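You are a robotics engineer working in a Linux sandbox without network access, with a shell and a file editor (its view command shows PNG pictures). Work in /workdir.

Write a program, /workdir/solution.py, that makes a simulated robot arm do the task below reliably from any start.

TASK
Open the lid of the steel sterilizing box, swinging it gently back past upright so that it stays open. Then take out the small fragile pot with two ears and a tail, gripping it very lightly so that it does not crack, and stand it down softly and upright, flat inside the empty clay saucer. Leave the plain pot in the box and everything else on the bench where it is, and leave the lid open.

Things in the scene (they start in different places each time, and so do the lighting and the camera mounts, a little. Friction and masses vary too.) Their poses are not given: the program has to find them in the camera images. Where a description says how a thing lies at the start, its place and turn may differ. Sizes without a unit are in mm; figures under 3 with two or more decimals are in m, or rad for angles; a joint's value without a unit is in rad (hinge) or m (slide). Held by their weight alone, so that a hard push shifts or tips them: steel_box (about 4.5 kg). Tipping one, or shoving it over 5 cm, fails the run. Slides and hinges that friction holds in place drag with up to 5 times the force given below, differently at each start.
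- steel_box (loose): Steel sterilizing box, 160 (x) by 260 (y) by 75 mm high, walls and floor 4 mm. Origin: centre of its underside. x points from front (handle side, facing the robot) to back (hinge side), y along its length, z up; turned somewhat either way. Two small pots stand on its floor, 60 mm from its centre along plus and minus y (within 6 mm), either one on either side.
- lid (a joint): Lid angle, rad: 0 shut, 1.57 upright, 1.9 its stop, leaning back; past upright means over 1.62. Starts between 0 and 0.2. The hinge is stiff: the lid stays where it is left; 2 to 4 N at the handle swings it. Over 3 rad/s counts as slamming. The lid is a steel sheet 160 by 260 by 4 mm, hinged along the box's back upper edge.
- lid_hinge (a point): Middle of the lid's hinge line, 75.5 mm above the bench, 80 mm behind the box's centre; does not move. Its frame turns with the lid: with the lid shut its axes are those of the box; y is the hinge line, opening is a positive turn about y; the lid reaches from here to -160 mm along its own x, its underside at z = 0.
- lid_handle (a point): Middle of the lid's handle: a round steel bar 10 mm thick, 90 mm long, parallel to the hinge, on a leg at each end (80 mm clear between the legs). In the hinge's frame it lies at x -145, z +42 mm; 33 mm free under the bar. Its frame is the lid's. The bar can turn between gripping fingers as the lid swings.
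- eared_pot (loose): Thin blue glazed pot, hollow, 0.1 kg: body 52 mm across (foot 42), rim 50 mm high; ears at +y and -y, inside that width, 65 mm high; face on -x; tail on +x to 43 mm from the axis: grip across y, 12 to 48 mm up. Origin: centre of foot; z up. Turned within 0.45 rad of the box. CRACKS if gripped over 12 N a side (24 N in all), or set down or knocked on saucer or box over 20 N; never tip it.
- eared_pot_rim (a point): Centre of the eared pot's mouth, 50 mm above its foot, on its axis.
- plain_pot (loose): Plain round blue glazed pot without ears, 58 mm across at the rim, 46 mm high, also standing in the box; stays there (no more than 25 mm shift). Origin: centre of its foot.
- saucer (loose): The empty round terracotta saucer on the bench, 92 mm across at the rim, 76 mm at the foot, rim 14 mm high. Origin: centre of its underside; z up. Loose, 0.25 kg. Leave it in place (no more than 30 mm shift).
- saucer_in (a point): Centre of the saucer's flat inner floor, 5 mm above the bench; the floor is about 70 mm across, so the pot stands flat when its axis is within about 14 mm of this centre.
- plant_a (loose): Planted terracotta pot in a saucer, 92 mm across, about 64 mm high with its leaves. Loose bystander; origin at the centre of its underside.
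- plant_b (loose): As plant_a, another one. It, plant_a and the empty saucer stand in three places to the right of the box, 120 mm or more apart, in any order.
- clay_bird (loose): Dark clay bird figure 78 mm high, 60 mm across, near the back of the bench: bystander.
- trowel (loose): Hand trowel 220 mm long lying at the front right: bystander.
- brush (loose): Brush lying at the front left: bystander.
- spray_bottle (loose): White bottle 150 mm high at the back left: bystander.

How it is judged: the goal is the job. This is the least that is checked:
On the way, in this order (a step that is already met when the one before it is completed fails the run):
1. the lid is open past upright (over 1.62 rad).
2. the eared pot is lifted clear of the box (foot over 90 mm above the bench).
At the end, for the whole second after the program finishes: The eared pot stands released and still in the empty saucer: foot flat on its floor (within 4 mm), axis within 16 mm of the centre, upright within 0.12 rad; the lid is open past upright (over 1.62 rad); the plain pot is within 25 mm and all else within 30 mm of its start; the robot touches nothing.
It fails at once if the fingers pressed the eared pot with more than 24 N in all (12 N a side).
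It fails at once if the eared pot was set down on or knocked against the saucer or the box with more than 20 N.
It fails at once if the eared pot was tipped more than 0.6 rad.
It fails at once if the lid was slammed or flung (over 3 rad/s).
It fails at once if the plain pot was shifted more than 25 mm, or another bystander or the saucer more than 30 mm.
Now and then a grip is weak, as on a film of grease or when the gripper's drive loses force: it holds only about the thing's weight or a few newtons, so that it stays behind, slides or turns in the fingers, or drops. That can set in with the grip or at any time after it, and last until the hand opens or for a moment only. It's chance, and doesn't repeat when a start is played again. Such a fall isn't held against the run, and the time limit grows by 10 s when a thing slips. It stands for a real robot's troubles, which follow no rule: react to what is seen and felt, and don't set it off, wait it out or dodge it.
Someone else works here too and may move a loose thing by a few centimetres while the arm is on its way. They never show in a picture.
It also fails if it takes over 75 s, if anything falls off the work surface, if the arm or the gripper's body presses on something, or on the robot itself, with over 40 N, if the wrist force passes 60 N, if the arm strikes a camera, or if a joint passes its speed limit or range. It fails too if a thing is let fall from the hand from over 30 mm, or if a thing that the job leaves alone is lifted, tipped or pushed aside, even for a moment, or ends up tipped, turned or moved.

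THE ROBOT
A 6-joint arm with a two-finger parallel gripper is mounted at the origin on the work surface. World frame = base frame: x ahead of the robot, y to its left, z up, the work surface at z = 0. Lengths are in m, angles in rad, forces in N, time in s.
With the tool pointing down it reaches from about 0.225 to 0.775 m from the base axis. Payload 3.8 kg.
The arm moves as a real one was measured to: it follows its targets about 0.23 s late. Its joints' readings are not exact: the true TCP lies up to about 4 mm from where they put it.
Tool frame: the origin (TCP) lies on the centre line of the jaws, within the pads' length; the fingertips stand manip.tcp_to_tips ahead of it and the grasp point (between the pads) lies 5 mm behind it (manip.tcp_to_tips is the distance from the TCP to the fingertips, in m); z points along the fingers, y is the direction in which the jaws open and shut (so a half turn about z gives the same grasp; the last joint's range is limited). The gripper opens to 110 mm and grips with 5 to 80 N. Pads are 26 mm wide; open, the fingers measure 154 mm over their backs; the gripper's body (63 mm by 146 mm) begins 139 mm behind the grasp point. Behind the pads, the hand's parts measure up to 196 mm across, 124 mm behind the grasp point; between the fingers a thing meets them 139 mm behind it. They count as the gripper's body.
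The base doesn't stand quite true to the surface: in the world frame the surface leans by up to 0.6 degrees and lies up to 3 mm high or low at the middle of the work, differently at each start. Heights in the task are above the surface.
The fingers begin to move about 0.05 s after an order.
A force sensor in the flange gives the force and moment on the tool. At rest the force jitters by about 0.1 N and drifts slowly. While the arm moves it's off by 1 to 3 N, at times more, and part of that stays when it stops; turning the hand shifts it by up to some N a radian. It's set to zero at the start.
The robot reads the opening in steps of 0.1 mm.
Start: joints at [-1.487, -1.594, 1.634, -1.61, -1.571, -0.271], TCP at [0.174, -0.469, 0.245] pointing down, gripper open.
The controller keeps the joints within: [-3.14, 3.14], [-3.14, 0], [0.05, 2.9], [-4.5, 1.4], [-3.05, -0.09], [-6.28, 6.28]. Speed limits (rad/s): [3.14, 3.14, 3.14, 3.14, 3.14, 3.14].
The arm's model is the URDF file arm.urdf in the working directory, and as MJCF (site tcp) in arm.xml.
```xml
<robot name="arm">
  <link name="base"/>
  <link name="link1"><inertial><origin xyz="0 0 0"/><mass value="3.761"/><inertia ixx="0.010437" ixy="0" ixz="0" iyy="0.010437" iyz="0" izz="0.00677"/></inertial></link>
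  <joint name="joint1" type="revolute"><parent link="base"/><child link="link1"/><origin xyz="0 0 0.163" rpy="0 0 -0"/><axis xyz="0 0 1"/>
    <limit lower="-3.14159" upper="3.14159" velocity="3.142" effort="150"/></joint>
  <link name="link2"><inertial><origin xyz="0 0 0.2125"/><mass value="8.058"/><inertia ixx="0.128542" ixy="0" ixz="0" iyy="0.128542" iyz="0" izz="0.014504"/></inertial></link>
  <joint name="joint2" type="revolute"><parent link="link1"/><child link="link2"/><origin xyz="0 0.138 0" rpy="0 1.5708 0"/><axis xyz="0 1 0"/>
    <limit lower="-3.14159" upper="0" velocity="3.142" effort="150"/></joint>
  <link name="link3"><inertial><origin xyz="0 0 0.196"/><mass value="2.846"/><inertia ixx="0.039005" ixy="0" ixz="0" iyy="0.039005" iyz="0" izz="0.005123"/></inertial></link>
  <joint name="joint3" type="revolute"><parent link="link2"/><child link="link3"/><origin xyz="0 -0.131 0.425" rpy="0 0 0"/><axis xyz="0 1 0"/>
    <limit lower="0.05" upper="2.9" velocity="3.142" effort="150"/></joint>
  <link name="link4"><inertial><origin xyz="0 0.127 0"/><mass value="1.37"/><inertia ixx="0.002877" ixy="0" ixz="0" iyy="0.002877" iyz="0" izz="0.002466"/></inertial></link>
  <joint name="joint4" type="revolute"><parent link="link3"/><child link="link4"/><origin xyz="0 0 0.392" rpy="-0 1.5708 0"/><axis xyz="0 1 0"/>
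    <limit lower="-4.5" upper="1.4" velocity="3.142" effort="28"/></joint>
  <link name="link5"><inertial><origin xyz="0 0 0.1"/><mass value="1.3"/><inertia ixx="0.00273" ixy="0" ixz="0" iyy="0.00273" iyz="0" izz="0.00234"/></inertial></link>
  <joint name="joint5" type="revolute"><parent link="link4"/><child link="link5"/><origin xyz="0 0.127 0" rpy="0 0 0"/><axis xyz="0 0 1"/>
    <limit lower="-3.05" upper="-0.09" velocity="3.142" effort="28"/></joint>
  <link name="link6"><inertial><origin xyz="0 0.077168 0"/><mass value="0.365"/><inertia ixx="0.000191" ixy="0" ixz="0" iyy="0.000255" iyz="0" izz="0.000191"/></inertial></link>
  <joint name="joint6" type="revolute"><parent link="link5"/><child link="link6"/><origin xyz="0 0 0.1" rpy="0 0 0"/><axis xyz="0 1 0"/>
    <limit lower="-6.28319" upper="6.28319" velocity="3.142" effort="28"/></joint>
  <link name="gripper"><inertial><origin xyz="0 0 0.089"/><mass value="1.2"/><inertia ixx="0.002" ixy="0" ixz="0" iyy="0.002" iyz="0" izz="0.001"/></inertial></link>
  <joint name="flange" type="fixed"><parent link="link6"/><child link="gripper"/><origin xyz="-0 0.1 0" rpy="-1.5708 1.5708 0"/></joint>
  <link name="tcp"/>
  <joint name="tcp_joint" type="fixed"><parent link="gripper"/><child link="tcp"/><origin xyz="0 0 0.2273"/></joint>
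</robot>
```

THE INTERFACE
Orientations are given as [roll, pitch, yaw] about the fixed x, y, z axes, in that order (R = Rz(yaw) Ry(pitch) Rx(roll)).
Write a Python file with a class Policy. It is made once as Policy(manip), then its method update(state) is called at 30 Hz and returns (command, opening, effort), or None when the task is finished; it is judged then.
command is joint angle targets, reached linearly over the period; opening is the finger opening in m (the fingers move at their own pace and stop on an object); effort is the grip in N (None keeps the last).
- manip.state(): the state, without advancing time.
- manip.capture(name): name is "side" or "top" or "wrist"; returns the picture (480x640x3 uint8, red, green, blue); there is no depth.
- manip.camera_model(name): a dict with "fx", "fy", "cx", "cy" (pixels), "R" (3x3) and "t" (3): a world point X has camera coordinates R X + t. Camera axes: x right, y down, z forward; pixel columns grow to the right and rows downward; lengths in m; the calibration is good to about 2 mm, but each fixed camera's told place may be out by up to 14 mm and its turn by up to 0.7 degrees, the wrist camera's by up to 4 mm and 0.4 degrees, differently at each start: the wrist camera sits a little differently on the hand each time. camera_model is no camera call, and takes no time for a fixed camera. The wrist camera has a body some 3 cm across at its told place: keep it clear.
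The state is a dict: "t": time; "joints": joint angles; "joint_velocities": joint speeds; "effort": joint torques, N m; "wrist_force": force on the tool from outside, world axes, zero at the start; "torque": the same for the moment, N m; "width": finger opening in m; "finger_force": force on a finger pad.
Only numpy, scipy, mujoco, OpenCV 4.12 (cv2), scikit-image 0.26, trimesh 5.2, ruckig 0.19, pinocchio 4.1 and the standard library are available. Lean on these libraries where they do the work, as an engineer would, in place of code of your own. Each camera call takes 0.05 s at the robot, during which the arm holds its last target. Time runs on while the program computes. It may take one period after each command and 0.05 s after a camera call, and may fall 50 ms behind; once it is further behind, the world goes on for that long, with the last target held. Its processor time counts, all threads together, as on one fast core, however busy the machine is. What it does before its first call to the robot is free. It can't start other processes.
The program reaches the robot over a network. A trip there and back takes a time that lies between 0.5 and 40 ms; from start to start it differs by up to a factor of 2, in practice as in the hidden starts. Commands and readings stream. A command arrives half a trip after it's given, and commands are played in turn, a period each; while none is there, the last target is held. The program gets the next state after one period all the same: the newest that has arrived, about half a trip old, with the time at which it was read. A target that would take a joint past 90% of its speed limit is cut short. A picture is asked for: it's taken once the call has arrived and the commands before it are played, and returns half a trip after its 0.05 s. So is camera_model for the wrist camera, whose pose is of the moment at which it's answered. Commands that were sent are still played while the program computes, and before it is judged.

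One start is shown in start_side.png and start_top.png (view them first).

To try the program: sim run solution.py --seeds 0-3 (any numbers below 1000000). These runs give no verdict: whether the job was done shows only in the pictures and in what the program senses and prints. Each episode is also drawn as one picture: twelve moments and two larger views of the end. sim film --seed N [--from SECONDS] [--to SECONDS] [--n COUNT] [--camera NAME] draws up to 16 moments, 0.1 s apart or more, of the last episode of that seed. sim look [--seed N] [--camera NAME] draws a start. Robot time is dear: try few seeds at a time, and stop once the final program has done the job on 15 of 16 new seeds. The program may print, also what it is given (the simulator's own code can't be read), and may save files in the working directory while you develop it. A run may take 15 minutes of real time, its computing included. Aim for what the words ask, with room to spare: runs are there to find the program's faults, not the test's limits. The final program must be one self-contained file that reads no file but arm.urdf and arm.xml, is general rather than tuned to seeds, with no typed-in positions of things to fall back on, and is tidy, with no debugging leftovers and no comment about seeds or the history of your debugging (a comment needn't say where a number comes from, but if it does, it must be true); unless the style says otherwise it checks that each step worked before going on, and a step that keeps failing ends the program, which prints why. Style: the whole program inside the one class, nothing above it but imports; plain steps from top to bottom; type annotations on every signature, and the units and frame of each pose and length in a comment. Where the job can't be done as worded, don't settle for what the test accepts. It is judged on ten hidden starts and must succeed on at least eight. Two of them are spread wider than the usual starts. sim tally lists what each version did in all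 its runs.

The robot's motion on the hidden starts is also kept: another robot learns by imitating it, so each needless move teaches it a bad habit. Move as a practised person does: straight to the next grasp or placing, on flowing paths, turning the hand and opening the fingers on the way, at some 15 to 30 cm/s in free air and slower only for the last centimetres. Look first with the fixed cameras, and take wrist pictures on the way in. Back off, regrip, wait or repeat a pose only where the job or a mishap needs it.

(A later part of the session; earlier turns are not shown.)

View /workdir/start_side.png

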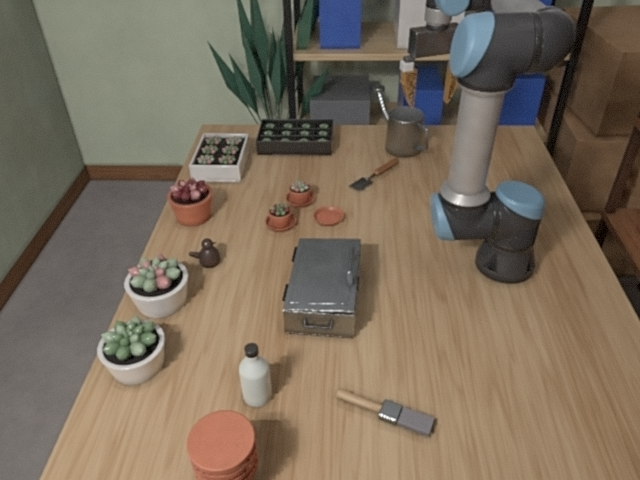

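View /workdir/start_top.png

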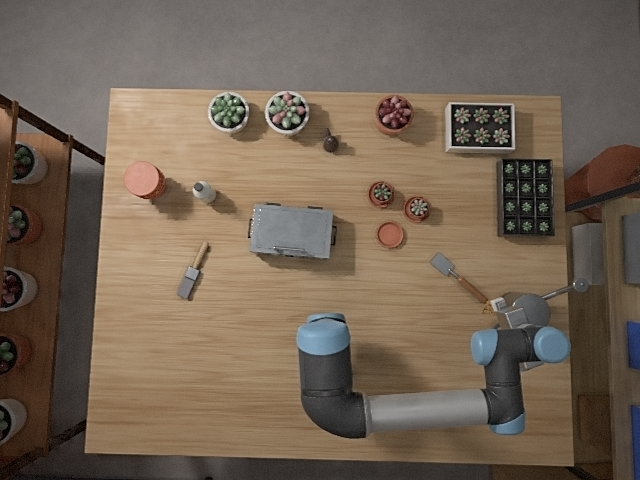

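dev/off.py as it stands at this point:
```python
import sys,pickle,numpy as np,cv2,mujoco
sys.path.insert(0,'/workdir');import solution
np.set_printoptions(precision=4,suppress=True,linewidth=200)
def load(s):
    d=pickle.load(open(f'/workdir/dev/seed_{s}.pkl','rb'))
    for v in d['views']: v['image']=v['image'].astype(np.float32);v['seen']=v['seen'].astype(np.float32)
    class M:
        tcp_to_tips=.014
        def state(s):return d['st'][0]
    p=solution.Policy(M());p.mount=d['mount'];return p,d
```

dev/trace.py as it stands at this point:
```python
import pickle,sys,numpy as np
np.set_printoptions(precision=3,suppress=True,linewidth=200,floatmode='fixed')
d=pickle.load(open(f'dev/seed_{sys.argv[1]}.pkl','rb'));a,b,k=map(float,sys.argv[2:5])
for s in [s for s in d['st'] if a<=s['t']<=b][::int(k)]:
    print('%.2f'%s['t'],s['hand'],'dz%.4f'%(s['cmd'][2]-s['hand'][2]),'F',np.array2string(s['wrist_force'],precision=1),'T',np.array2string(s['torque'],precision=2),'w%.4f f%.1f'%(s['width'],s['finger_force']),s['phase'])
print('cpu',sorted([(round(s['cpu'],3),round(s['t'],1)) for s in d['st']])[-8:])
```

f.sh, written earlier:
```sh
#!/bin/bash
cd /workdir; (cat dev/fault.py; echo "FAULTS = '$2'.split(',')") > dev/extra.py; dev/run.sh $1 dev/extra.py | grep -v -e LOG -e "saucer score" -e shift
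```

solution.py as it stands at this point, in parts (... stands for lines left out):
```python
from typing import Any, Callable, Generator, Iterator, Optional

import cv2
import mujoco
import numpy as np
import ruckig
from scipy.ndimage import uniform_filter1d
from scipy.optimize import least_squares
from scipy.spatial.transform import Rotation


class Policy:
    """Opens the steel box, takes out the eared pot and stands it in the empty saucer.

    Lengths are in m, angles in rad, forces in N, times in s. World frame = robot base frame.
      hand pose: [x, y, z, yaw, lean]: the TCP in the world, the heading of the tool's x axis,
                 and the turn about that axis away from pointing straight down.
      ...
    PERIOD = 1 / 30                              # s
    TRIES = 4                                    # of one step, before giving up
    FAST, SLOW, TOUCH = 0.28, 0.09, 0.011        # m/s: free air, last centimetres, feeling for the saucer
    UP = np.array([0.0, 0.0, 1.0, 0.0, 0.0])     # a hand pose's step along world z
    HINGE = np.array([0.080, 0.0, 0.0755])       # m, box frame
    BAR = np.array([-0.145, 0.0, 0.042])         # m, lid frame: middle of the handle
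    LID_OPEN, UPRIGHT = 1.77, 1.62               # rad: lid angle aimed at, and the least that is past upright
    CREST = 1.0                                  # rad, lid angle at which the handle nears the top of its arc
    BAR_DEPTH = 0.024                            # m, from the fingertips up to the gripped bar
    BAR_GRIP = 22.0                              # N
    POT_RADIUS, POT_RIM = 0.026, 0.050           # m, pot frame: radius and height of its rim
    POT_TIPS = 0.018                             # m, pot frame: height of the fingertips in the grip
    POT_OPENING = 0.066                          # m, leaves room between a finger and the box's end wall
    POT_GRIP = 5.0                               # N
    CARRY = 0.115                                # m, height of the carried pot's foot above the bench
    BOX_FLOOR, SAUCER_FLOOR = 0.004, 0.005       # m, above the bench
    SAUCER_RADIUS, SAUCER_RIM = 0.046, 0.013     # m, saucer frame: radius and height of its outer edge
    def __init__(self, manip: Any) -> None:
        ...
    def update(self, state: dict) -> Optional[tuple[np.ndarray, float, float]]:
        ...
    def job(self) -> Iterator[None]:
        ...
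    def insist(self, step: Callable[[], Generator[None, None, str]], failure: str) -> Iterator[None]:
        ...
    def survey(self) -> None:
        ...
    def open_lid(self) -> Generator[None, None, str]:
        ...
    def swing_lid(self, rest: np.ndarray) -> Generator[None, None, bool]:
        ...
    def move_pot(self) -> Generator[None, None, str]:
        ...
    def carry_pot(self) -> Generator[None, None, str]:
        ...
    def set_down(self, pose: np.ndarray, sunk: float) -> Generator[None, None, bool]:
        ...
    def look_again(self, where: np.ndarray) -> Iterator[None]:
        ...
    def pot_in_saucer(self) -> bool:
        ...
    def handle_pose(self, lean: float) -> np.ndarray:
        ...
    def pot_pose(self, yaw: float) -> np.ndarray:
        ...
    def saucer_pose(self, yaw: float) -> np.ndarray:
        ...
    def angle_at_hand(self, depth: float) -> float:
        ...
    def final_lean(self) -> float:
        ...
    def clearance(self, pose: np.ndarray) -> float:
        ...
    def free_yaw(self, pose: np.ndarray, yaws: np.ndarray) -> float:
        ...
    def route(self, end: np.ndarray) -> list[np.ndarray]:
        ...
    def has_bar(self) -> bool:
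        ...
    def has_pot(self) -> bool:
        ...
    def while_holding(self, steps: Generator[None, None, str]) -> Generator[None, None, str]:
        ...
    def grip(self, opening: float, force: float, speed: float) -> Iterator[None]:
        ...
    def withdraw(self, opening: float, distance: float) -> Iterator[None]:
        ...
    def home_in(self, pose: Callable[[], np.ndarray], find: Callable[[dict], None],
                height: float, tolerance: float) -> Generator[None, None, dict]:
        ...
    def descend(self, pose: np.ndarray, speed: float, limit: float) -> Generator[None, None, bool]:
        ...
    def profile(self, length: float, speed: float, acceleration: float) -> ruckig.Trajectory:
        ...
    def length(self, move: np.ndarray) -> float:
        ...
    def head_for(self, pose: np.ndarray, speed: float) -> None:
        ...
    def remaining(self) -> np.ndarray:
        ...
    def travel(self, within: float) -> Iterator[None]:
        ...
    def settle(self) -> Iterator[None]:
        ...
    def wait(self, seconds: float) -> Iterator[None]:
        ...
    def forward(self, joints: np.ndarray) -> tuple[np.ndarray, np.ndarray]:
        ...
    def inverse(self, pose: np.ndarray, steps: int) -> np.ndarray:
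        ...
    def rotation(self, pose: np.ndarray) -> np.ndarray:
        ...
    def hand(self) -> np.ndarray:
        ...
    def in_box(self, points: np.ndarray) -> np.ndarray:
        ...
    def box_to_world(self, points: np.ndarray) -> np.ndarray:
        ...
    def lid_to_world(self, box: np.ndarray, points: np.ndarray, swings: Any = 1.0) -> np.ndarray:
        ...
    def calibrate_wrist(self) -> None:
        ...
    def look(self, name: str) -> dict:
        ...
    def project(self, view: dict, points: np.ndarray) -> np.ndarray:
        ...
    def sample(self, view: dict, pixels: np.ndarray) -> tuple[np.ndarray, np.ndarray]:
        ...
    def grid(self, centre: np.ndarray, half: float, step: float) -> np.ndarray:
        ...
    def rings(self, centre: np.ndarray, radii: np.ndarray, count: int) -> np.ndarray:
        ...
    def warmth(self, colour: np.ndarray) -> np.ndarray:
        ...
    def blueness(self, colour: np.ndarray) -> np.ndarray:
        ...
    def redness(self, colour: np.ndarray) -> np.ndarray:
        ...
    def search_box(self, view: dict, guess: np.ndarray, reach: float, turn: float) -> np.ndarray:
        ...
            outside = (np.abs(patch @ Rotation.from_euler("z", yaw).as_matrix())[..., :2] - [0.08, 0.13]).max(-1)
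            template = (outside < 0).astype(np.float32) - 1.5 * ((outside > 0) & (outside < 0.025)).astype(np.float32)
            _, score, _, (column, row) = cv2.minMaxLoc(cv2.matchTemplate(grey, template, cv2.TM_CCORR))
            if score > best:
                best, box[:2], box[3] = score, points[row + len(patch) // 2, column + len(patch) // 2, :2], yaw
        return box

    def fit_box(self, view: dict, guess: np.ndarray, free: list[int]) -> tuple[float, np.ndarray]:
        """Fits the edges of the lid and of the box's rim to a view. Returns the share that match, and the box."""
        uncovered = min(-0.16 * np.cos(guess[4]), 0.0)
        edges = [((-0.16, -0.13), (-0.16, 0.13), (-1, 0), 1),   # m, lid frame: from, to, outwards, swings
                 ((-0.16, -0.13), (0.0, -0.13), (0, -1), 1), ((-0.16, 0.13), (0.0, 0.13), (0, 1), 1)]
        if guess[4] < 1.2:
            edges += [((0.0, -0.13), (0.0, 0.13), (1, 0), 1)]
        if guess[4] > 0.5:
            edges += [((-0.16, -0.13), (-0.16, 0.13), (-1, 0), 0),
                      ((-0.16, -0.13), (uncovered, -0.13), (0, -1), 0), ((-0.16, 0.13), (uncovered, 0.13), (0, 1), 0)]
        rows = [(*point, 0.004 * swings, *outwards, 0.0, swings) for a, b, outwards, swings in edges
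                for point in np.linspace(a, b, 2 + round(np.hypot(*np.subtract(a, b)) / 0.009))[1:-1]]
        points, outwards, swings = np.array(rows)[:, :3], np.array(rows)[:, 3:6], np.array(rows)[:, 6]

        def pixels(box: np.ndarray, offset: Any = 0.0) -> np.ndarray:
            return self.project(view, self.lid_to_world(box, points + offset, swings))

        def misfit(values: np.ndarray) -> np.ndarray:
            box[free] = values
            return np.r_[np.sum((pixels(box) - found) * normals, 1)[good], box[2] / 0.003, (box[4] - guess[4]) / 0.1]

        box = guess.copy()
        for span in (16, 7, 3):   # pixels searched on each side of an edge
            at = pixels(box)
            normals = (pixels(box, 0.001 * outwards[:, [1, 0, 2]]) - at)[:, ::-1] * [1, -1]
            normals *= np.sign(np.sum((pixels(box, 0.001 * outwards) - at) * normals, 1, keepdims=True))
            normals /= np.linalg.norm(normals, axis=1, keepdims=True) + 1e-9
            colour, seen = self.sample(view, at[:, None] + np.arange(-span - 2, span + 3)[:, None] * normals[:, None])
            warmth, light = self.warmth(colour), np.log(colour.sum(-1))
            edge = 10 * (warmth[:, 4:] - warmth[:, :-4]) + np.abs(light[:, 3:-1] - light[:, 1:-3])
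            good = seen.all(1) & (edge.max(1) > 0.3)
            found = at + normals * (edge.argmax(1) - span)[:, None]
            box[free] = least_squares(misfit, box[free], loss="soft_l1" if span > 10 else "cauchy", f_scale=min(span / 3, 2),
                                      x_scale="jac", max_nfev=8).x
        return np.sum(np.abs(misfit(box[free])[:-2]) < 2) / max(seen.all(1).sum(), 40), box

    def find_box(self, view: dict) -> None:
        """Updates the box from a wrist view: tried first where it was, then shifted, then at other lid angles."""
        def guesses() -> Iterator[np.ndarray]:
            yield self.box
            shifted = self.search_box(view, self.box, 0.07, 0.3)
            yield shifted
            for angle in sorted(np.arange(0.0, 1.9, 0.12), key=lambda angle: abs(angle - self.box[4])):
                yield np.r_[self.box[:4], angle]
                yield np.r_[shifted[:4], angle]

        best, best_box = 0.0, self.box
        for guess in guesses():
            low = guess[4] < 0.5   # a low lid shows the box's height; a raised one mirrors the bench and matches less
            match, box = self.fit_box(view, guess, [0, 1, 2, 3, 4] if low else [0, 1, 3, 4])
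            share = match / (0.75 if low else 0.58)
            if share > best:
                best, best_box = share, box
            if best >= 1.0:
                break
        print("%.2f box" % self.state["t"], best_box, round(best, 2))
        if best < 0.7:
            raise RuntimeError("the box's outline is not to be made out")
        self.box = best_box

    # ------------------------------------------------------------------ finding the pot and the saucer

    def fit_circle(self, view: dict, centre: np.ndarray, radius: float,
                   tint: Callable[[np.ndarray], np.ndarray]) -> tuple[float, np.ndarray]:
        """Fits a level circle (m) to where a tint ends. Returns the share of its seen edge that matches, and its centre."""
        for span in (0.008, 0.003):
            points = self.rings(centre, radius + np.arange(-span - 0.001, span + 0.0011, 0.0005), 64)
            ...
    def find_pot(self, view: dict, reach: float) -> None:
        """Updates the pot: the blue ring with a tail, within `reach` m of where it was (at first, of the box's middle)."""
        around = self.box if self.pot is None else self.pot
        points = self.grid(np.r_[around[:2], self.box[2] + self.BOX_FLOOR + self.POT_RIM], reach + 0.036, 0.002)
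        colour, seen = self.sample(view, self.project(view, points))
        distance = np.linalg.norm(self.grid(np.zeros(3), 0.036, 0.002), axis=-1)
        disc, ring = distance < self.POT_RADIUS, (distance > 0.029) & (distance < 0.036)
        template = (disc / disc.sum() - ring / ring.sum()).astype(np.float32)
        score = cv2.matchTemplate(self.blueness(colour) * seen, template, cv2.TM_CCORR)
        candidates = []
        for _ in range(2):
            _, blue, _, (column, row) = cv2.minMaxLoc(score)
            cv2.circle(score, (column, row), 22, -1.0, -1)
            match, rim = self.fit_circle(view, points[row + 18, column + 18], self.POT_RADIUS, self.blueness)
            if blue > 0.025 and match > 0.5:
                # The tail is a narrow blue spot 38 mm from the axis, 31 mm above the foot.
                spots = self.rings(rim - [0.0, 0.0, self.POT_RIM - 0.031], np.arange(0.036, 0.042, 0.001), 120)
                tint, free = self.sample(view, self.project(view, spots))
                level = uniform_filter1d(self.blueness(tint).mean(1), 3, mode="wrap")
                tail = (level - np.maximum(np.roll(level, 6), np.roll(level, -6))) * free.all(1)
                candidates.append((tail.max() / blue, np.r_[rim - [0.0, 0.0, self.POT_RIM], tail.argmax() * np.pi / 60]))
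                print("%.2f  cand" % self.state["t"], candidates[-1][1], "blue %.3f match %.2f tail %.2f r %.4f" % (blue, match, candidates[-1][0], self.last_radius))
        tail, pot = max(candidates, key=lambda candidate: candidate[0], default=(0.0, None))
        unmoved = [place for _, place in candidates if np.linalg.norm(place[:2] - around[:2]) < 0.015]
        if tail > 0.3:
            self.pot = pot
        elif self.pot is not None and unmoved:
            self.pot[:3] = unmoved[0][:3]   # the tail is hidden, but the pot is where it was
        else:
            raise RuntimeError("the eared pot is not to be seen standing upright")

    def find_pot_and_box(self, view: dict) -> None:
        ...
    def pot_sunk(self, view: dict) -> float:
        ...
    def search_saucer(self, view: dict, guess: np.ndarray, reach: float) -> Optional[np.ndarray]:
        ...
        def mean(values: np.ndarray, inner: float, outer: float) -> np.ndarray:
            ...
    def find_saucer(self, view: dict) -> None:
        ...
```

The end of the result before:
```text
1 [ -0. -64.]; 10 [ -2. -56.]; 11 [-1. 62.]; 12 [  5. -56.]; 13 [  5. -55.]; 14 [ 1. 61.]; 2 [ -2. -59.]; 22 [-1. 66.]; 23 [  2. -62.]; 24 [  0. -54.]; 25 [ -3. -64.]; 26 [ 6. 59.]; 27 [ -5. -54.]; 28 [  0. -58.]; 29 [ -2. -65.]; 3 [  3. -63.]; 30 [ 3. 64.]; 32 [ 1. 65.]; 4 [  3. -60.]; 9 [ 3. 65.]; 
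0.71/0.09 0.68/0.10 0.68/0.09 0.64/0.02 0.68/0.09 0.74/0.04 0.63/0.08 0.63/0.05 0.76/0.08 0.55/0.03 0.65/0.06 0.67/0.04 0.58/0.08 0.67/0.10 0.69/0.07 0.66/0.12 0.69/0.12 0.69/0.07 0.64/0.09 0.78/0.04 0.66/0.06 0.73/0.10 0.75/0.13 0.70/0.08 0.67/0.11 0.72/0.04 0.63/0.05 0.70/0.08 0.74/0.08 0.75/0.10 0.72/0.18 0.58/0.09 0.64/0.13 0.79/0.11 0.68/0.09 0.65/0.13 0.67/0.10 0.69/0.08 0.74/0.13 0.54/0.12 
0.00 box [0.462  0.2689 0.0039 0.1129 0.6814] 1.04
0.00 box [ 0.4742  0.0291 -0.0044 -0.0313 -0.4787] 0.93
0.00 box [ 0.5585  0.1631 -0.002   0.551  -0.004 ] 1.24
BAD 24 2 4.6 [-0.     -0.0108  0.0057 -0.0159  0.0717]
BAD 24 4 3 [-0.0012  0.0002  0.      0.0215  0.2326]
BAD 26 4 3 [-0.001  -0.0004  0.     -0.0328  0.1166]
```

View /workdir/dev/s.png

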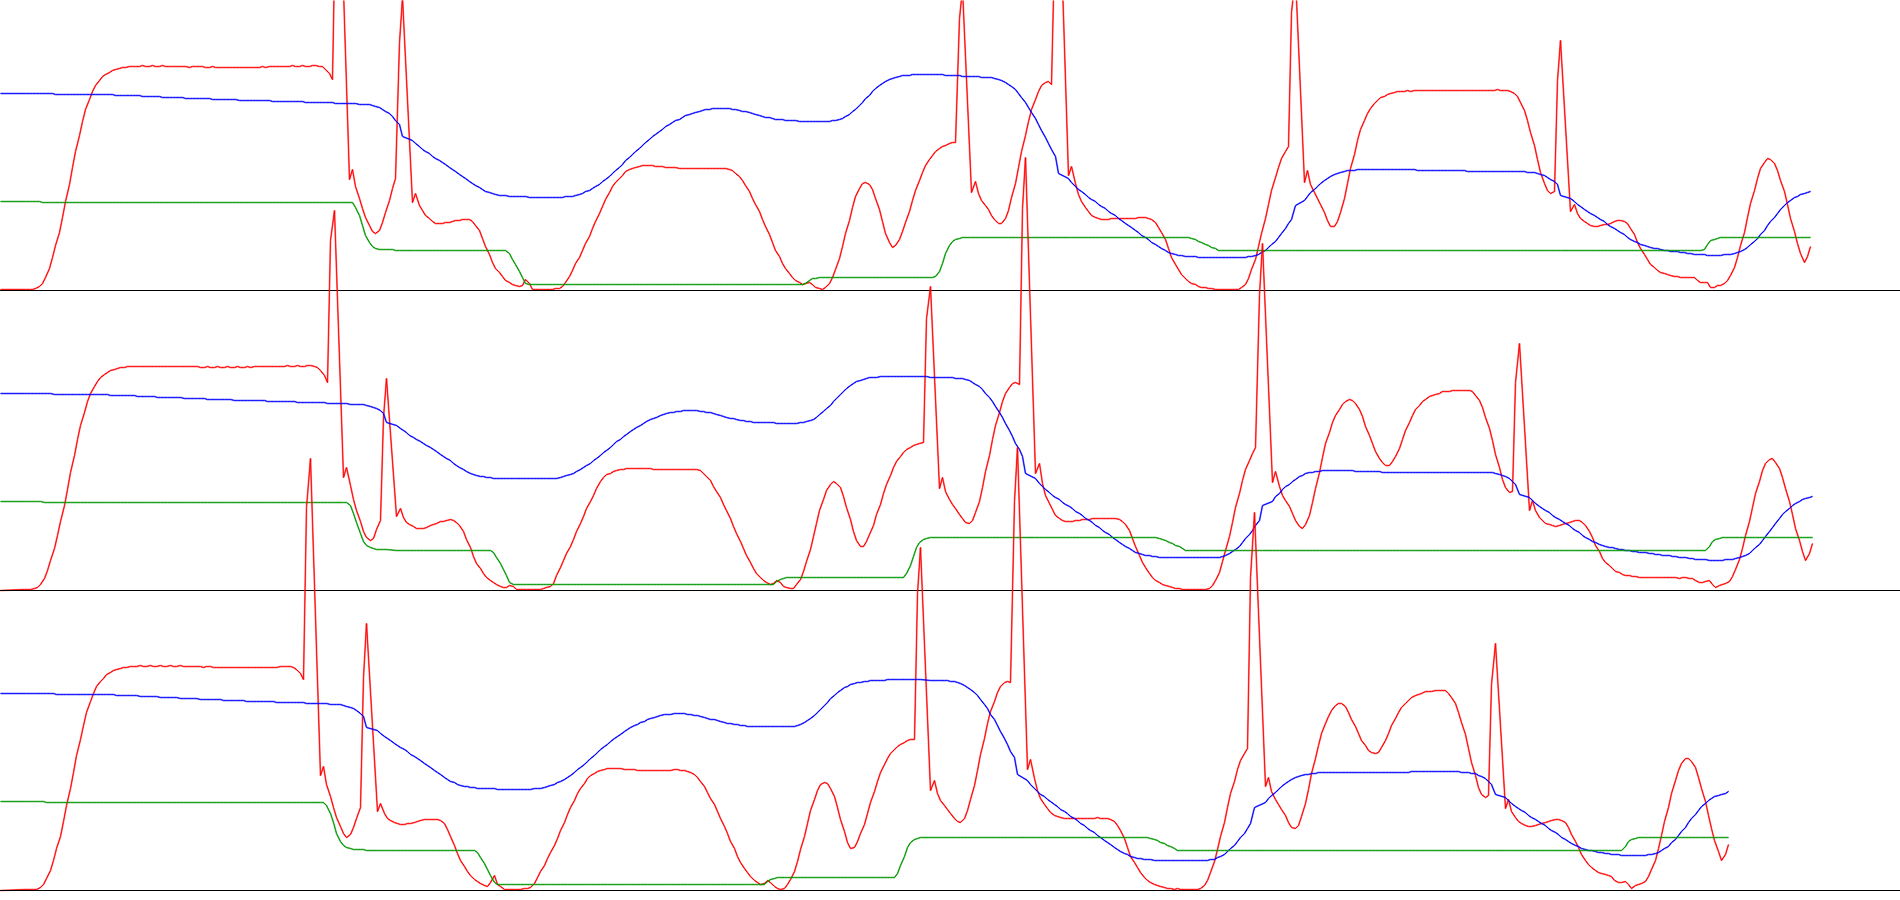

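```bash
cd /workdir; python - <<'E'
s=open('solution.py').read()
a=s.index("    def find_box(self");b=s.index("    # ------------------------------------------------------------------ finding the pot")
s=s[:a]+'''    def find_box(self, view: dict) -> None:
        """Updates the box from a wrist view: tried first where it was, then shifted, then at all lid angles."""
        def best(guesses: list[np.ndarray]) -> tuple[float, np.ndarray]:
            # Only a low lid, seen face on, shows the box's height.
            fits = [self.fit_box(view, guess, [0, 1, 2, 3, 4] if guess[4] < 0.5 else [0, 1, 3, 4]) for guess in guesses]
            return max(fits, key=lambda fit: fit[0] * (-0.1 < fit[1][4] < 2.0))

        enough = 0.75 if self.box[4] < 0.5 else 0.58   # a raised lid mirrors the bench, so less of its edge shows
        match, box = best([self.box])
        if match < enough:
            shifted = self.search_box(view, self.box, 0.07, 0.3)
            match, box = best([box, shifted])
            if match < enough:
                match, box = best([box] + [np.r_[start[:4], angle] for start in (self.box, shifted)
                                           for angle in np.arange(0.05, 1.9, 0.14)])
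        print("%.2f box" % self.state["t"], box, round(match, 2))
        if match < 0.4:
            raise RuntimeError("the box's outline is not to be made out")
        self.box = box

'''+s[b:]
open('solution.py','w').write(s)
E
cat > dev/b.py <<'E'
from off import *
p,d=load(32);v=d['views'][4];p.box=v['vars']['box'];p.find_box(v)
p,d=load(31);v=d['views'][5];p.box=v['vars']['box']+[.03,-.025,0,.1,0]
try:p.find_box(v)
except Exception as e:print(e)
for x in(.34,.6,.64,.68,.7):
  for y in(0,.2,.36):
    r=[]
    for yaw in(-.9,-.3,0,.3,.9):
        p.box=np.array([x,y,0,yaw,.1]);q0=np.array([-1.487,-1.594,1.634,-1.61,-1.571,-.271]);p.joints=q0;a=np.array([.174,-.469,.245,1.925,0]);b=p.handle_pose(0)
        for u in np.linspace(0,1,60):p.joints=p.inverse(a+(b-a)*u,3)
        try:r.append(p.final_lean())
        except RuntimeError:r.append(None)
    print(x,y,r)
E
python dev/b.py; dev/f.sh 33 bar_pry,pot_slides;  dev/f.sh 34 box_moved,pot_drop_far
```

```text
0.00 box [0.4637 0.2725 0.0057 0.1105 0.169 ] 0.98
0.00 box [ 0.5123  0.0429  0.0027 -0.0934  0.6262] 0.29
the box's outline is not to be made out
0.34 0 [0.2, 0.2, 0.2, 0.2, 0.2]
0.34 0.2 [0.2, 0.2, 0.2, 0.2, 0.2]
0.34 0.36 [0.2, 0.2, 0.2, 0.2, 0.2]
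0.6 0 [0.2, 0.0, 0.0, 0.0, 0.2]
0.6 0.2 [0.2, 0.0, 0.0, -0.1, 0.0]
0.6 0.36 [0.2, -0.1, -0.2, -0.2, -0.2]
0.64 0 [0.1, -0.1, -0.1, -0.1, 0.1]
0.64 0.2 [0.1, -0.1, -0.1, -0.1, -0.1]
0.64 0.36 [0.0, -0.2, -0.3, -0.3, -0.3]
0.68 0 [-0.1, -0.2, -0.2, -0.2, -0.1]
0.68 0.2 [0.0, -0.2, -0.2, -0.2, -0.2]
0.68 0.36 [-0.2, -0.3, -0.3, None, None]
0.7 0 [-0.1, -0.2, -0.2, -0.2, -0.1]
0.7 0.2 [-0.1, -0.2, -0.3, -0.3, -0.2]
0.7 0.36 [-0.3, None, None, None, None]
seed 33: ran (26.81 s, 0.47 s of it while the program computed)
  peaks (forces smoothed over 0.04 s; joint_speed as a share of its limit): {'wrist_N': 11.04, 'joint_speed': 0.63}
  printed:
    top [ 0.575  0.145  0.    -0.5    0.1  ] [ 0.515 -0.395  0.   ]
    3.23 box [ 0.5798  0.1461 -0.0003 -0.4698  0.1567] 0.95
    3.78 box [ 0.5786  0.1448 -0.0009 -0.4602  0.1434] 0.97
    FAULT bar_pry 6.45
    At 7.6 s the handle slipped from the fingers.
    8.18 box [ 0.5773  0.144  -0.0009 -0.4585  1.0387] 0.61
    8.78 box [ 0.5819  0.1428 -0.0009 -0.4422 -0.0186] 0.63
    10.56 box [ 0.5755  0.1451  0.0004 -0.4572  0.2492] 0.89
    11.42 box [ 0.5752  0.1451  0.0008 -0.4594  0.2558] 0.83
    16.65 box [ 0.5716  0.1484  0.0008 -0.4789  1.7477] 0.82
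    16.65  cand [0.5411 0.0965 0.0048 5.8119] blue 0.136 match 0.91 tail 0.46 r 0.0263
    16.65  cand [0.5991 0.1989 0.0048 1.0472] blue 0.131 match 0.91 tail 0.02 r 0.0295
    17.62  cand [0.5422 0.096  0.0048 5.8643] blue 0.124 match 0.95 tail 0.62 r 0.0262
    FAULT pot_slides 19.65
    19.95 held [-0.0002  0.0007  0.    ] 0.88 0.0262
    22.81 saucer [ 0.5198 -0.3939  0.    ] [ 0.5198 -0.3909  0.0008] [ 0.5197 -0.3907  0.0138] 1.0 0.046
    22.81 held [-0.0024  0.0006  0.    ] 0.88 0.0248
    touch 0.0062
    25.51  cand [ 0.5208 -0.3916  0.0048  5.8643] blue 0.137 match 0.94 tail 0.63 r 0.0255
    final [ 0.0011 -0.001 ]
    Done: the lid is open and the eared pot stands in the saucer.
    GRIP swing w 0.00696 0.082592 f 0.0 22.0
    GRIP carry w 0.04988 0.051504 f 0.6 5.3
    TOUCH peak 6.2
seed 33 drawn, picture: /workdir/pics/film_29_33.png
1 run
seed 34: ran (18.28 s, 0.09 s of it while the program computed)
  peaks (forces smoothed over 0.04 s; joint_speed as a share of its limit): {'wrist_N': 9.98, 'joint_speed': 0.6}
  printed:
    top [0.495 0.27  0.    0.1   0.1  ] [ 0.59 -0.42  0.  ]
    3.39 box [0.4989 0.2929 0.003  0.1461 0.0946] 0.93
    FAULT box belief
    3.99 box [ 0.5     0.2926 -0.0011  0.15    0.1192] 0.92
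    9.55 box [ 0.5047  0.2902 -0.0011  0.1354  1.757 ] 0.68
    9.55  cand [0.5118 0.2351 0.0029 4.66  ] blue 0.120 match 1.00 tail 0.01 r 0.0290
    9.55  cand [0.4939 0.353  0.0029 0.4712] blue 0.116 match 0.80 tail 0.53 r 0.0272
    10.52  cand [0.494  0.3528 0.0029 0.5236] blue 0.116 match 0.91 tail 0.59 r 0.0270
    12.85 held [ 0.0003 -0.0009  0.    ] 0.81 0.0271
    FAULT pot_drop_far 14.42
    At 16.2 s the pot slipped from the fingers.
    16.22  cand [ 0.468  -0.0183  0.0029  3.2463] blue 0.075 match 0.55 tail 0.86 r 0.0241
    Stopped: the eared pot is not to be seen standing upright.
    GRIP swing w 0.007076 0.007076 f 22.0 22.0
    GRIP carry w 0.048256 0.054984 f 0.0 5.0
seed 34 drawn, picture: /workdir/pics/film_30_34.png
1 run
```

```bash
cd /workdir; python - <<'E'
import sys;sys.path.insert(0,'dev')
from off import *
o=[]
for s,ks in((33,[4,5,6,7]),(34,[6,7])):
    p,d=load(s)
    for k in ks:
        v=d['views'][k];im=v['image'][:,:,::-1].astype(np.uint8).copy();C=np.array([[0,-.13,.004],[0,.13,.004],[-.16,.13,.004],[-.16,-.13,.004]])
        b=v['vars']['box'];print(s,k,b,v['hand'])
        cv2.polylines(im,[(16*p.project(v,p.lid_to_world(b,C))).round().astype(np.int32)],True,(0,255,0),1,cv2.LINE_AA,4);cv2.putText(im,f'{s}/{k}',(5,20),0,.7,(0,0,255),2);o.append(im)
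cv2.imwrite('dev/s.png',np.vstack([np.hstack(o[k:k+3]) for k in(0,3)]))
E
python dev/trace.py 33 8.0 11.5 3 | cut -c1-150
```

View /workdir/dev/s.png

```text
33 4 [ 0.5786  0.1448 -0.0009 -0.4602  0.9546] [0.6265 0.1211 0.2991 1.1105 0.0321]
33 5 [ 0.5773  0.144  -0.0009 -0.4585  1.0387] [0.6114 0.128  0.2835 1.1115 0.0002]
33 6 [ 0.5819  0.1428 -0.0009 -0.4422 -0.0186] [ 0.5241  0.1702  0.1449  1.128  -0.0026]
33 7 [ 0.5755  0.1451  0.0004 -0.4572  0.2492] [ 0.5302  0.1674  0.1808  1.1142 -0.0002]
34 6 [ 0.5047  0.2902 -0.0011  0.1354  1.757 ] [0.4945 0.353  0.1014 0.5236 0.    ]
34 7 [ 0.5047  0.2902 -0.0011  0.1354  1.757 ] [ 0.5446 -0.0194  0.18    0.5238  0.    ]
8.02 [0.641 0.113 0.284 1.110 0.056] dz0.0241 F [ 1.5  0.2 -1.1] T [-0.11 -0.26  0.01] w0.0952 f0.0 insist/open_lid/travel
8.12 [0.627 0.121 0.299 1.111 0.032] dz0.0154 F [ 0.5 -0.1 -0.8] T [-0.05 -0.15  0.01] w0.0952 f0.0 insist/open_lid/home_in/travel
8.28 [0.619 0.125 0.307 1.111 0.019] dz0.0083 F [ 1.1  0.2 -0.3] T [ 0.03  0.00 -0.00] w0.0884 f0.0 insist/open_lid/home_in/travel
8.38 [0.613 0.128 0.311 1.111 0.011] dz-0.0045 F [0.7 0.1 0.5] T [0.04 0.03 0.01] w0.0530 f0.0 insist/open_lid/home_in/travel
8.48 [0.610 0.129 0.312 1.111 0.005] dz-0.0204 F [0.7 0.4 1.4] T [0.04 0.05 0.00] w0.0280 f0.0 insist/open_lid/home_in/travel
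8.58 [0.609 0.130 0.308 1.111 0.001] dz-0.0330 F [0.7 0.8 1.5] T [0.04 0.03 0.01] w0.0245 f0.0 insist/open_lid/home_in/travel
8.68 [0.610 0.129 0.297 1.111 0.000] dz-0.0369 F [1.9 0.8 0.3] T [ 0.04  0.00 -0.00] w0.0240 f0.0 insist/open_lid/home_in/travel
9.22 [0.614 0.126 0.261 1.112 0.000] dz-0.0090 F [ 0.9  0.3 -0.6] T [ 0.02 -0.01 -0.00] w0.0240 f0.0 insist/open_lid/home_in/settle/travel
9.32 [ 0.614  0.126  0.259  1.112 -0.000] dz-0.0132 F [ 0.4 -0.1 -0.2] T [ 0.01 -0.02  0.01] w0.0240 f0.0 insist/open_lid/home_in/settle/travel
9.43 [ 0.614  0.126  0.255  1.112 -0.000] dz-0.0182 F [ 1.7 -0.6 -0.1] T [-0.01 -0.08  0.01] w0.0240 f0.0 insist/open_lid/home_in/settle/travel
9.53 [ 0.612  0.127  0.249  1.113 -0.000] dz-0.0268 F [ 1.2 -0.1  0.3] T [-0.04 -0.11  0.01] w0.0240 f0.0 insist/open_lid/home_in/settle/travel
9.62 [ 0.606  0.130  0.240  1.114 -0.000] dz-0.0371 F [ 3.1 -0.9  2.8] T [-0.45 -0.86  0.00] w0.0240 f2.2 insist/open_lid/home_in/settle/travel
9.72 [ 0.596  0.135  0.229  1.115 -0.003] dz-0.0456 F [ 4.2 -1.7  3.0] T [-0.62 -1.20 -0.00] w0.0240 f1.8 insist/open_lid/home_in/settle/travel
9.82 [ 0.583  0.142  0.213  1.118 -0.002] dz-0.0469 F [ 3.4 -1.5  3.9] T [-0.55 -1.11  0.00] w0.0240 f1.7 insist/open_lid/home_in/settle/travel
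9.93 [ 0.568  0.149  0.195  1.121 -0.002] dz-0.0415 F [2.9 0.1 2.8] T [-0.45 -0.95  0.01] w0.0240 f1.6 insist/open_lid/home_in/settle/travel
10.03 [ 0.553  0.157  0.178  1.123 -0.001] dz-0.0319 F [ 2.6 -1.1  2.2] T [-0.37 -0.85  0.01] w0.0240 f1.5 insist/open_lid/home_in/settle/travel
10.12 [ 0.541  0.162  0.164  1.126 -0.001] dz-0.0204 F [3.5 0.1 1.5] T [-0.22 -0.89  0.01] w0.0240 f1.5 insist/open_lid/home_in/settle/travel
10.22 [ 0.533  0.166  0.155  1.127 -0.002] dz-0.0107 F [ 9.2 -0.7 -4.0] T [-0.59 -2.83  0.01] w0.0241 f4.7 insist/open_lid/home_in/settle
10.32 [ 0.528  0.169  0.149  1.128 -0.002] dz-0.0051 F [ 9.1 -2.1 -3.2] T [-0.79 -2.68  0.01] w0.0241 f4.5 insist/open_lid/home_in/settle
10.43 [ 0.525  0.170  0.146  1.128 -0.002] dz-0.0024 F [ 9.9 -2.5 -2.7] T [-0.93 -2.91  0.00] w0.0241 f4.9 insist/open_lid/home_in/settle
10.59 [ 0.524  0.170  0.145  1.128 -0.003] dz-0.0006 F [10.2 -3.4 -2.1] T [-0.94 -2.98 -0.00] w0.0241 f4.9 insist/open_lid/home_in/settle/travel
10.69 [ 0.524  0.170  0.144  1.128 -0.003] dz0.0035 F [10.9 -2.9 -2.6] T [-0.94 -3.01  0.01] w0.0241 f5.0 insist/open_lid/home_in/settle/travel
10.79 [ 0.524  0.170  0.145  1.128 -0.002] dz0.0132 F [ 9.8 -2.2 -5.9] T [-0.71 -2.76  0.01] w0.0241 f4.5 insist/open_lid/home_in/settle/travel
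10.89 [ 0.524  0.170  0.148  1.127 -0.000] dz0.0227 F [ 5.0 -2.3 -5.5] T [-0.64 -1.41  0.01] w0.0241 f2.5 insist/open_lid/home_in/settle/travel
10.99 [0.525 0.170 0.155 1.124 0.001] dz0.0248 F [ 0.3  0.9 -0.2] T [ 0.03  0.01 -0.00] w0.0240 f0.0 insist/open_lid/home_in/settle/travel
11.09 [0.527 0.169 0.164 1.121 0.000] dz0.0182 F [ 0.7 -0.3 -0.7] T [ 0.01 -0.02  0.00] w0.0240 f0.0 insist/open_lid/home_in/settle/travel
11.19 [ 0.529  0.168  0.173  1.117 -0.000] dz0.0098 F [0.6 0.3 0.6] T [ 0.01 -0.04  0.01] w0.0240 f0.0 insist/open_lid/home_in/settle
11.29 [ 0.530  0.168  0.178  1.115 -0.000] dz0.0046 F [ 1.0 -0.1 -0.6] T [ 0.01 -0.03 -0.00] w0.0240 f0.0 insist/open_lid/home_in/settle
11.45 [ 0.530  0.167  0.181  1.114 -0.000] dz0.0010 F [ 0.4  0.2 -0.3] T [ 0.01 -0.02 -0.00] w0.0240 f0.0 insist/open_lid/descend
cpu [(0.016, 8.1), (0.016, 10.5), (0.017, 3.2), (0.017, 3.7), (0.024, 22.8), (0.028, 16.6), (0.1, 0.0), (0.373, 8.7)]
```

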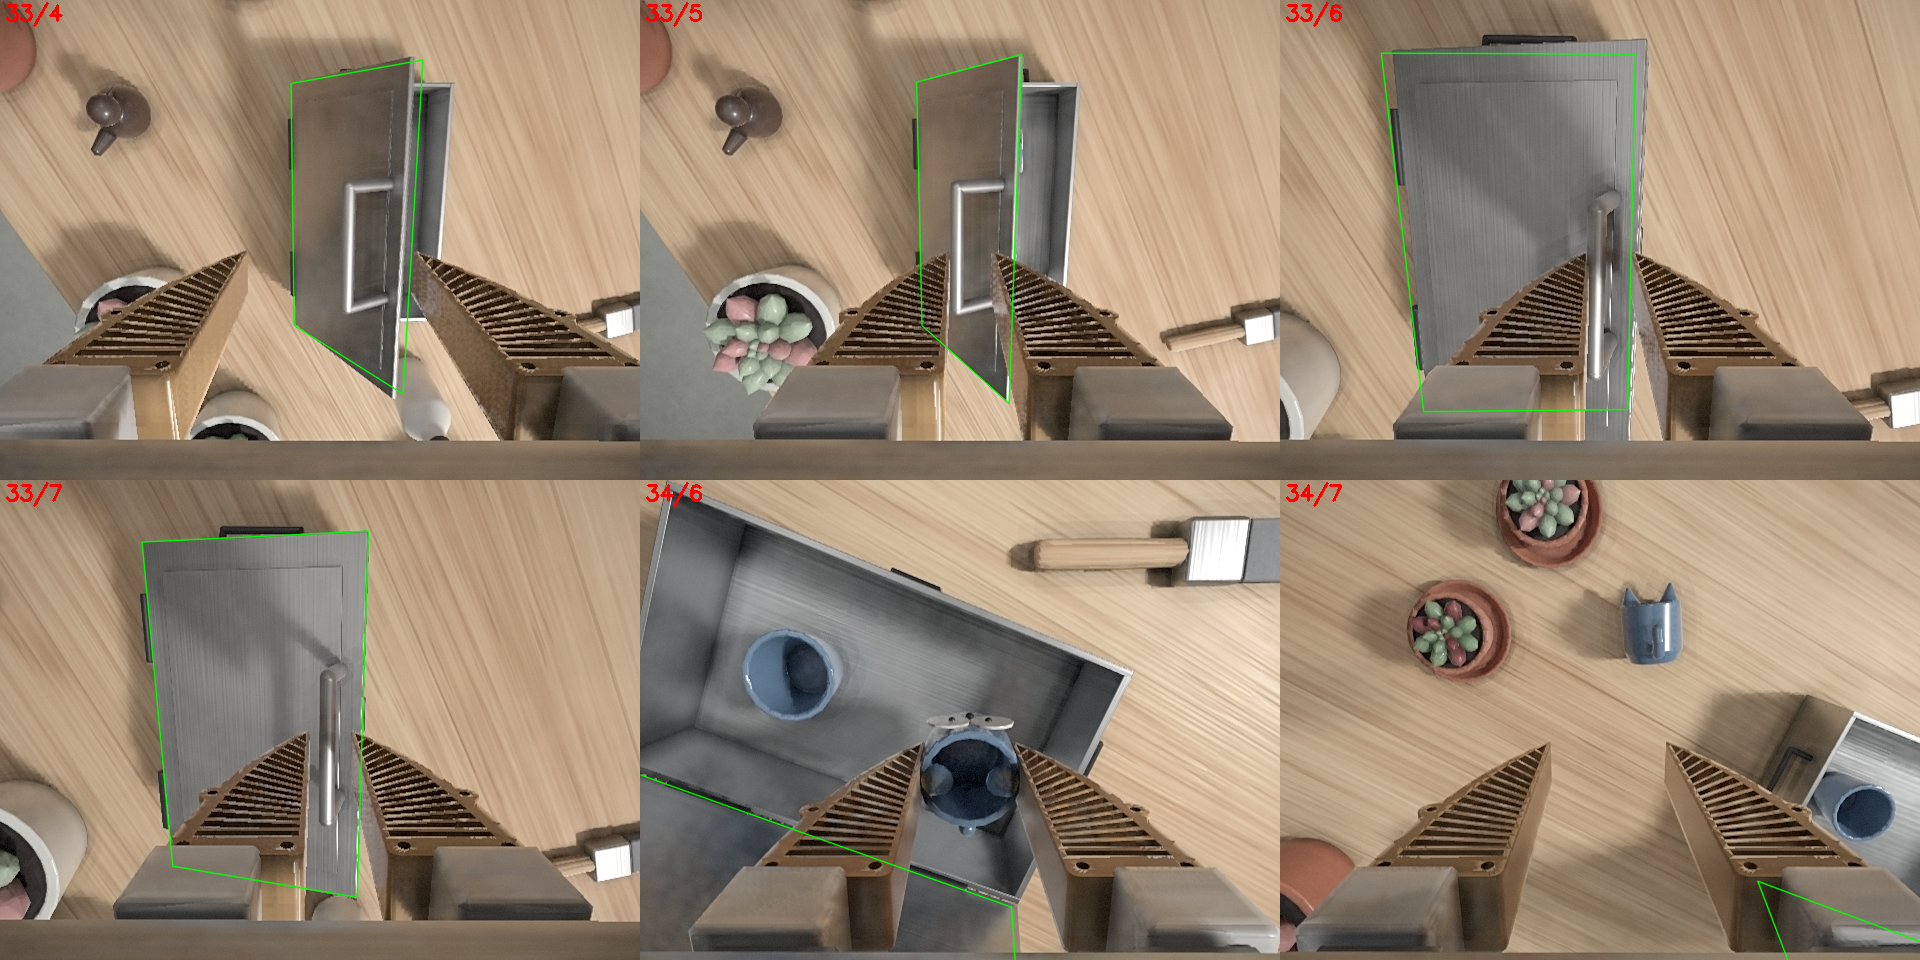

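```bash
cd /workdir; python - <<'E'
s=open('solution.py').read()
def rep(a,b):
    global s
    assert a in s,a
    s=s.replace(a,b)
a=s.index("    def fit_box(self");b=s.index("    # ------------------------------------------------------------------ finding the pot")
s=s[:a]+'''    def fit_box(self, view: dict, guess: np.ndarray, free: list[int]) -> tuple[float, np.ndarray]:
        """Fits the `free` entries of a box to the edges of lid and rim. Returns the share that match, and the box."""
        raised = guess[4] > 0.5
        corners = np.array([(0.0, -0.13, 0.0), (-0.16, -0.13, 0.0), (-0.16, 0.13, 0.0), (0.0, 0.13, 0.0)])   # m, lid frame
        sides = [(side, 1) for side in range(4 if guess[4] < 1.2 else 3)] + [(side, 0) for side in range(3 * raised)]
        points, along, swings = map(np.array, zip(*[
            (point + [0.0, 0.0, 0.004 * swing], np.sign(corners[(side + 1) % 4] - corners[side]), swing)
            for side, swing in sides
            for point in np.linspace(corners[side], corners[(side + 1) % 4], 30 if side % 2 else 20)[1:-1]]))

        def pixels(offset: Any = 0.0) -> np.ndarray:
            return self.project(view, self.lid_to_world(box, points + offset, swings))

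        def misfit(values: np.ndarray) -> np.ndarray:
            box[free] = values
            return np.r_[np.sum((pixels() - found) * normals, 1)[good], box[2] / 0.003, (box[4] - guess[4]) / 0.1]

        box = guess.copy()
        for span in (16, 7, 3):   # pixels searched on each side of an edge
            at = pixels()
            normals = (pixels(0.001 * along) - at)[:, ::-1] * [1, -1]
            normals /= np.linalg.norm(normals, axis=1, keepdims=True) + 1e-9
            normals *= np.sign(np.sum((at - at.mean(0)) * normals, 1, keepdims=True))
            colour, seen = self.sample(view, at[:, None] + np.arange(-span - 2, span + 3)[:, None] * normals[:, None])
            behind_lid = points_in_poly(at, self.project(view, self.lid_to_world(box, corners))) & (swings == 0)
            seen = seen.all(1) & ~behind_lid
            # Outside an edge lies warm wood; but a raised lid mirrors the wood, so there any change counts.
            warmth, light = self.warmth(colour), np.log(colour.sum(-1))
            warmer = warmth[:, 4:] - warmth[:, :-4]
            warmer = np.where(raised & (swings[:, None] == 1), np.abs(warmer), warmer)
            edge = 10 * warmer + np.abs(light[:, 3:-1] - light[:, 1:-3])
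            good = seen & (edge.max(1) > 0.25)
            found = at + normals * (edge.argmax(1) - span)[:, None]
            box[free] = least_squares(misfit, box[free], loss="soft_l1" if span > 10 else "cauchy",
                                      f_scale=min(span / 3, 2), x_scale="jac", max_nfev=8).x
        return np.sum(np.abs(misfit(box[free])[:-2]) < 2) / max(seen.sum(), 40), box

    def find_box(self, view: dict) -> None:
        """Updates the box from a wrist view: tried first where it was, then shifted, then at nearby lid angles."""
        low = self.box[4] < 0.5
        free = [0, 1, 2, 3, 4] if low else [0, 1, 3, 4]   # only a low lid, seen face on, shows the box's height
        enough = 0.75 if low else 0.6                     # less of a raised lid's edge shows
        match, box = self.fit_box(view, self.box, free)
        if match < enough:
            shifted = self.search_box(view, self.box, 0.07, 0.3)
            for change, start in product((0.0, -0.14, 0.14, -0.28, 0.28), (shifted, self.box)):
                guess = np.r_[start[:4], np.clip(start[4] + change, 0.0, 1.9)]
                match, box = max((match, box), self.fit_box(view, guess, free), key=lambda fit: fit[0])
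                if match > enough + 0.1:
                    break
        print("%.2f box" % self.state["t"], box, round(match, 2))
        if match < 0.45:
            raise RuntimeError("the box's outline is not to be made out")
        self.box = box

'''+s[b:]
rep("from typing","from itertools import product\nfrom typing")
rep("import Rotation\n","import Rotation\nfrom skimage.measure import points_in_poly\n")
rep("blue > 0.025 and match > 0.5","blue > 0.025 and match > 0.6")
open('solution.py','w').write(s)
E
cat > dev/b.py <<'E'
from off import *
import io,contextlib,glob,re
def fb(p,v):
    f=io.StringIO()
    with contextlib.redirect_stdout(f):
        try:p.find_box(v)
        except RuntimeError:p.box=p.box*0
    return f.getvalue().split()[-1]
for s,k in((31,4),(31,5),(33,4),(33,5)):
    p,d=load(s);v=d['views'][k]
    for dx,dt in((0,0),(0,.2),(0,-.2),(.012,.1),(-.012,-.1),(.03,0)):
        p.box=v['vars']['box']+[dx,0,0,0,dt];m=fb(p,v);print(s,k,dx,dt,p.box,m)
for s in (1,2,3,4,9,10,11,12,13,14,22,23,24,25,26,27,28,29,30,34):
  p,d=load(s);r=[]
  for k in(2,3,4):
    v=d['views'][k];b=v['vars']['box'];p.box=b.copy();r.append(fb(p,v));t=p.box.copy();r.append('%.3f'%t[4])
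    for a in (0,1.5,3,4.6):
        p.box=b+[.04*np.cos(a),.04*np.sin(a),0,.15*np.cos(2*a),0];m=fb(p,v);e=p.box-t
        if np.abs(e[:2]).max()>.006 or abs(e[4])>.07:print('BAD',s,k,a,e,m)
  print(s,*r)
E
python dev/b.py
```

```text
31 4 0 0 [ 0.5137  0.0355  0.0027 -0.0191  1.0062] 0.78
31 4 0 0.2 [ 0.5134  0.036   0.0027 -0.021   1.1134] 0.61
31 4 0 -0.2 [ 0.5137  0.0359  0.0027 -0.0177  1.0043] 0.78
31 4 0.012 0.1 [ 0.5135  0.0364  0.0027 -0.021   1.1134] 0.61
31 4 -0.012 -0.1 [ 0.5136  0.0355  0.0027 -0.0205  1.0081] 0.73
31 4 0.03 0 [ 0.  0.  0. -0.  0.] 0.45
31 5 0 0 [ 0.5136  0.0359  0.0027 -0.0163  1.0098] 0.67
31 5 0 0.2 [ 0.5136  0.0356  0.0027 -0.0179  1.0109] 0.66
31 5 0 -0.2 [ 0.514   0.0358  0.0027 -0.0209  1.0085] 0.67
31 5 0.012 0.1 [ 0.5136  0.0358  0.0027 -0.0189  1.009 ] 0.64
31 5 -0.012 -0.1 [ 0.5138  0.0357  0.0027 -0.0189  1.0079] 0.68
31 5 0.03 0 [ 0.  0.  0. -0.  0.] 0.3
33 4 0 0 [ 0.5772  0.1441 -0.0009 -0.4576  1.041 ] 0.75
33 4 0 0.2 [ 0.5774  0.1441 -0.0009 -0.4583  1.0391] 0.74
33 4 0 -0.2 [ 0.5772  0.1441 -0.0009 -0.4582  1.0403] 0.75
33 4 0.012 0.1 [ 0.5774  0.1441 -0.0009 -0.4566  1.0393] 0.75
33 4 -0.012 -0.1 [ 0.5772  0.1441 -0.0009 -0.4577  1.0408] 0.74
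33 4 0.03 0 [ 0.5772  0.1441 -0.0009 -0.4576  1.041 ] 0.75
33 5 0 0 [ 0.581   0.143  -0.0009 -0.4428  1.0172] 0.61
33 5 0 0.2 [ 0.5812  0.143  -0.0009 -0.4427  1.0151] 0.7
33 5 0 -0.2 [ 0.5811  0.1428 -0.0009 -0.444   1.0161] 0.66
33 5 0.012 0.1 [ 0.581   0.1431 -0.0009 -0.4414  1.0174] 0.7
33 5 -0.012 -0.1 [ 0.581   0.143  -0.0009 -0.4419  1.0171] 0.7
33 5 0.03 0 [ 0.581   0.143  -0.0009 -0.4428  1.0172] 0.61
1 0.81 0.126 0.93 0.175 0.93 1.752
2 0.93 0.132 0.99 0.127 0.72 1.772
3 0.92 0.111 0.92 0.115 0.81 1.733
4 0.91 0.147 0.9 0.141 0.95 1.748
9 0.93 0.119 0.97 0.123 0.99 1.773
10 0.89 0.116 0.86 0.142 0.88 1.753
11 0.93 0.066 0.94 0.044 0.78 1.751
12 1.0 0.039 1.0 0.030 0.93 1.736
13 1.0 0.106 1.0 0.107 0.9 1.731
BAD 14 4 3 [-0.001   0.0003  0.      0.0105  0.2678] 0.64
14 1.0 0.029 1.0 0.032 1.0 1.754
22 0.9 -0.001 0.99 0.004 0.81 1.753
23 0.92 0.024 0.99 0.024 0.81 1.756
24 0.92 0.033 0.89 0.043 0.96 1.765
25 0.88 0.116 0.9 0.118 0.83 1.756
BAD 26 4 4.6 [-0.0014  0.0012  0.     -0.0369  0.1153] 0.64
26 0.93 0.021 0.99 0.024 0.7 1.785
27 0.92 0.191 0.93 0.193 0.76 1.732
28 0.84 0.135 0.81 0.178 0.84 1.744
BAD 29 4 3 [ 0.0002 -0.      0.     -0.009   0.0759] 0.69
29 0.89 0.128 0.96 0.129 0.73 1.746
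30 0.94 0.170 1.0 0.159 0.74 1.752
34 0.9 0.089 0.92 0.119 0.66 1.745
```

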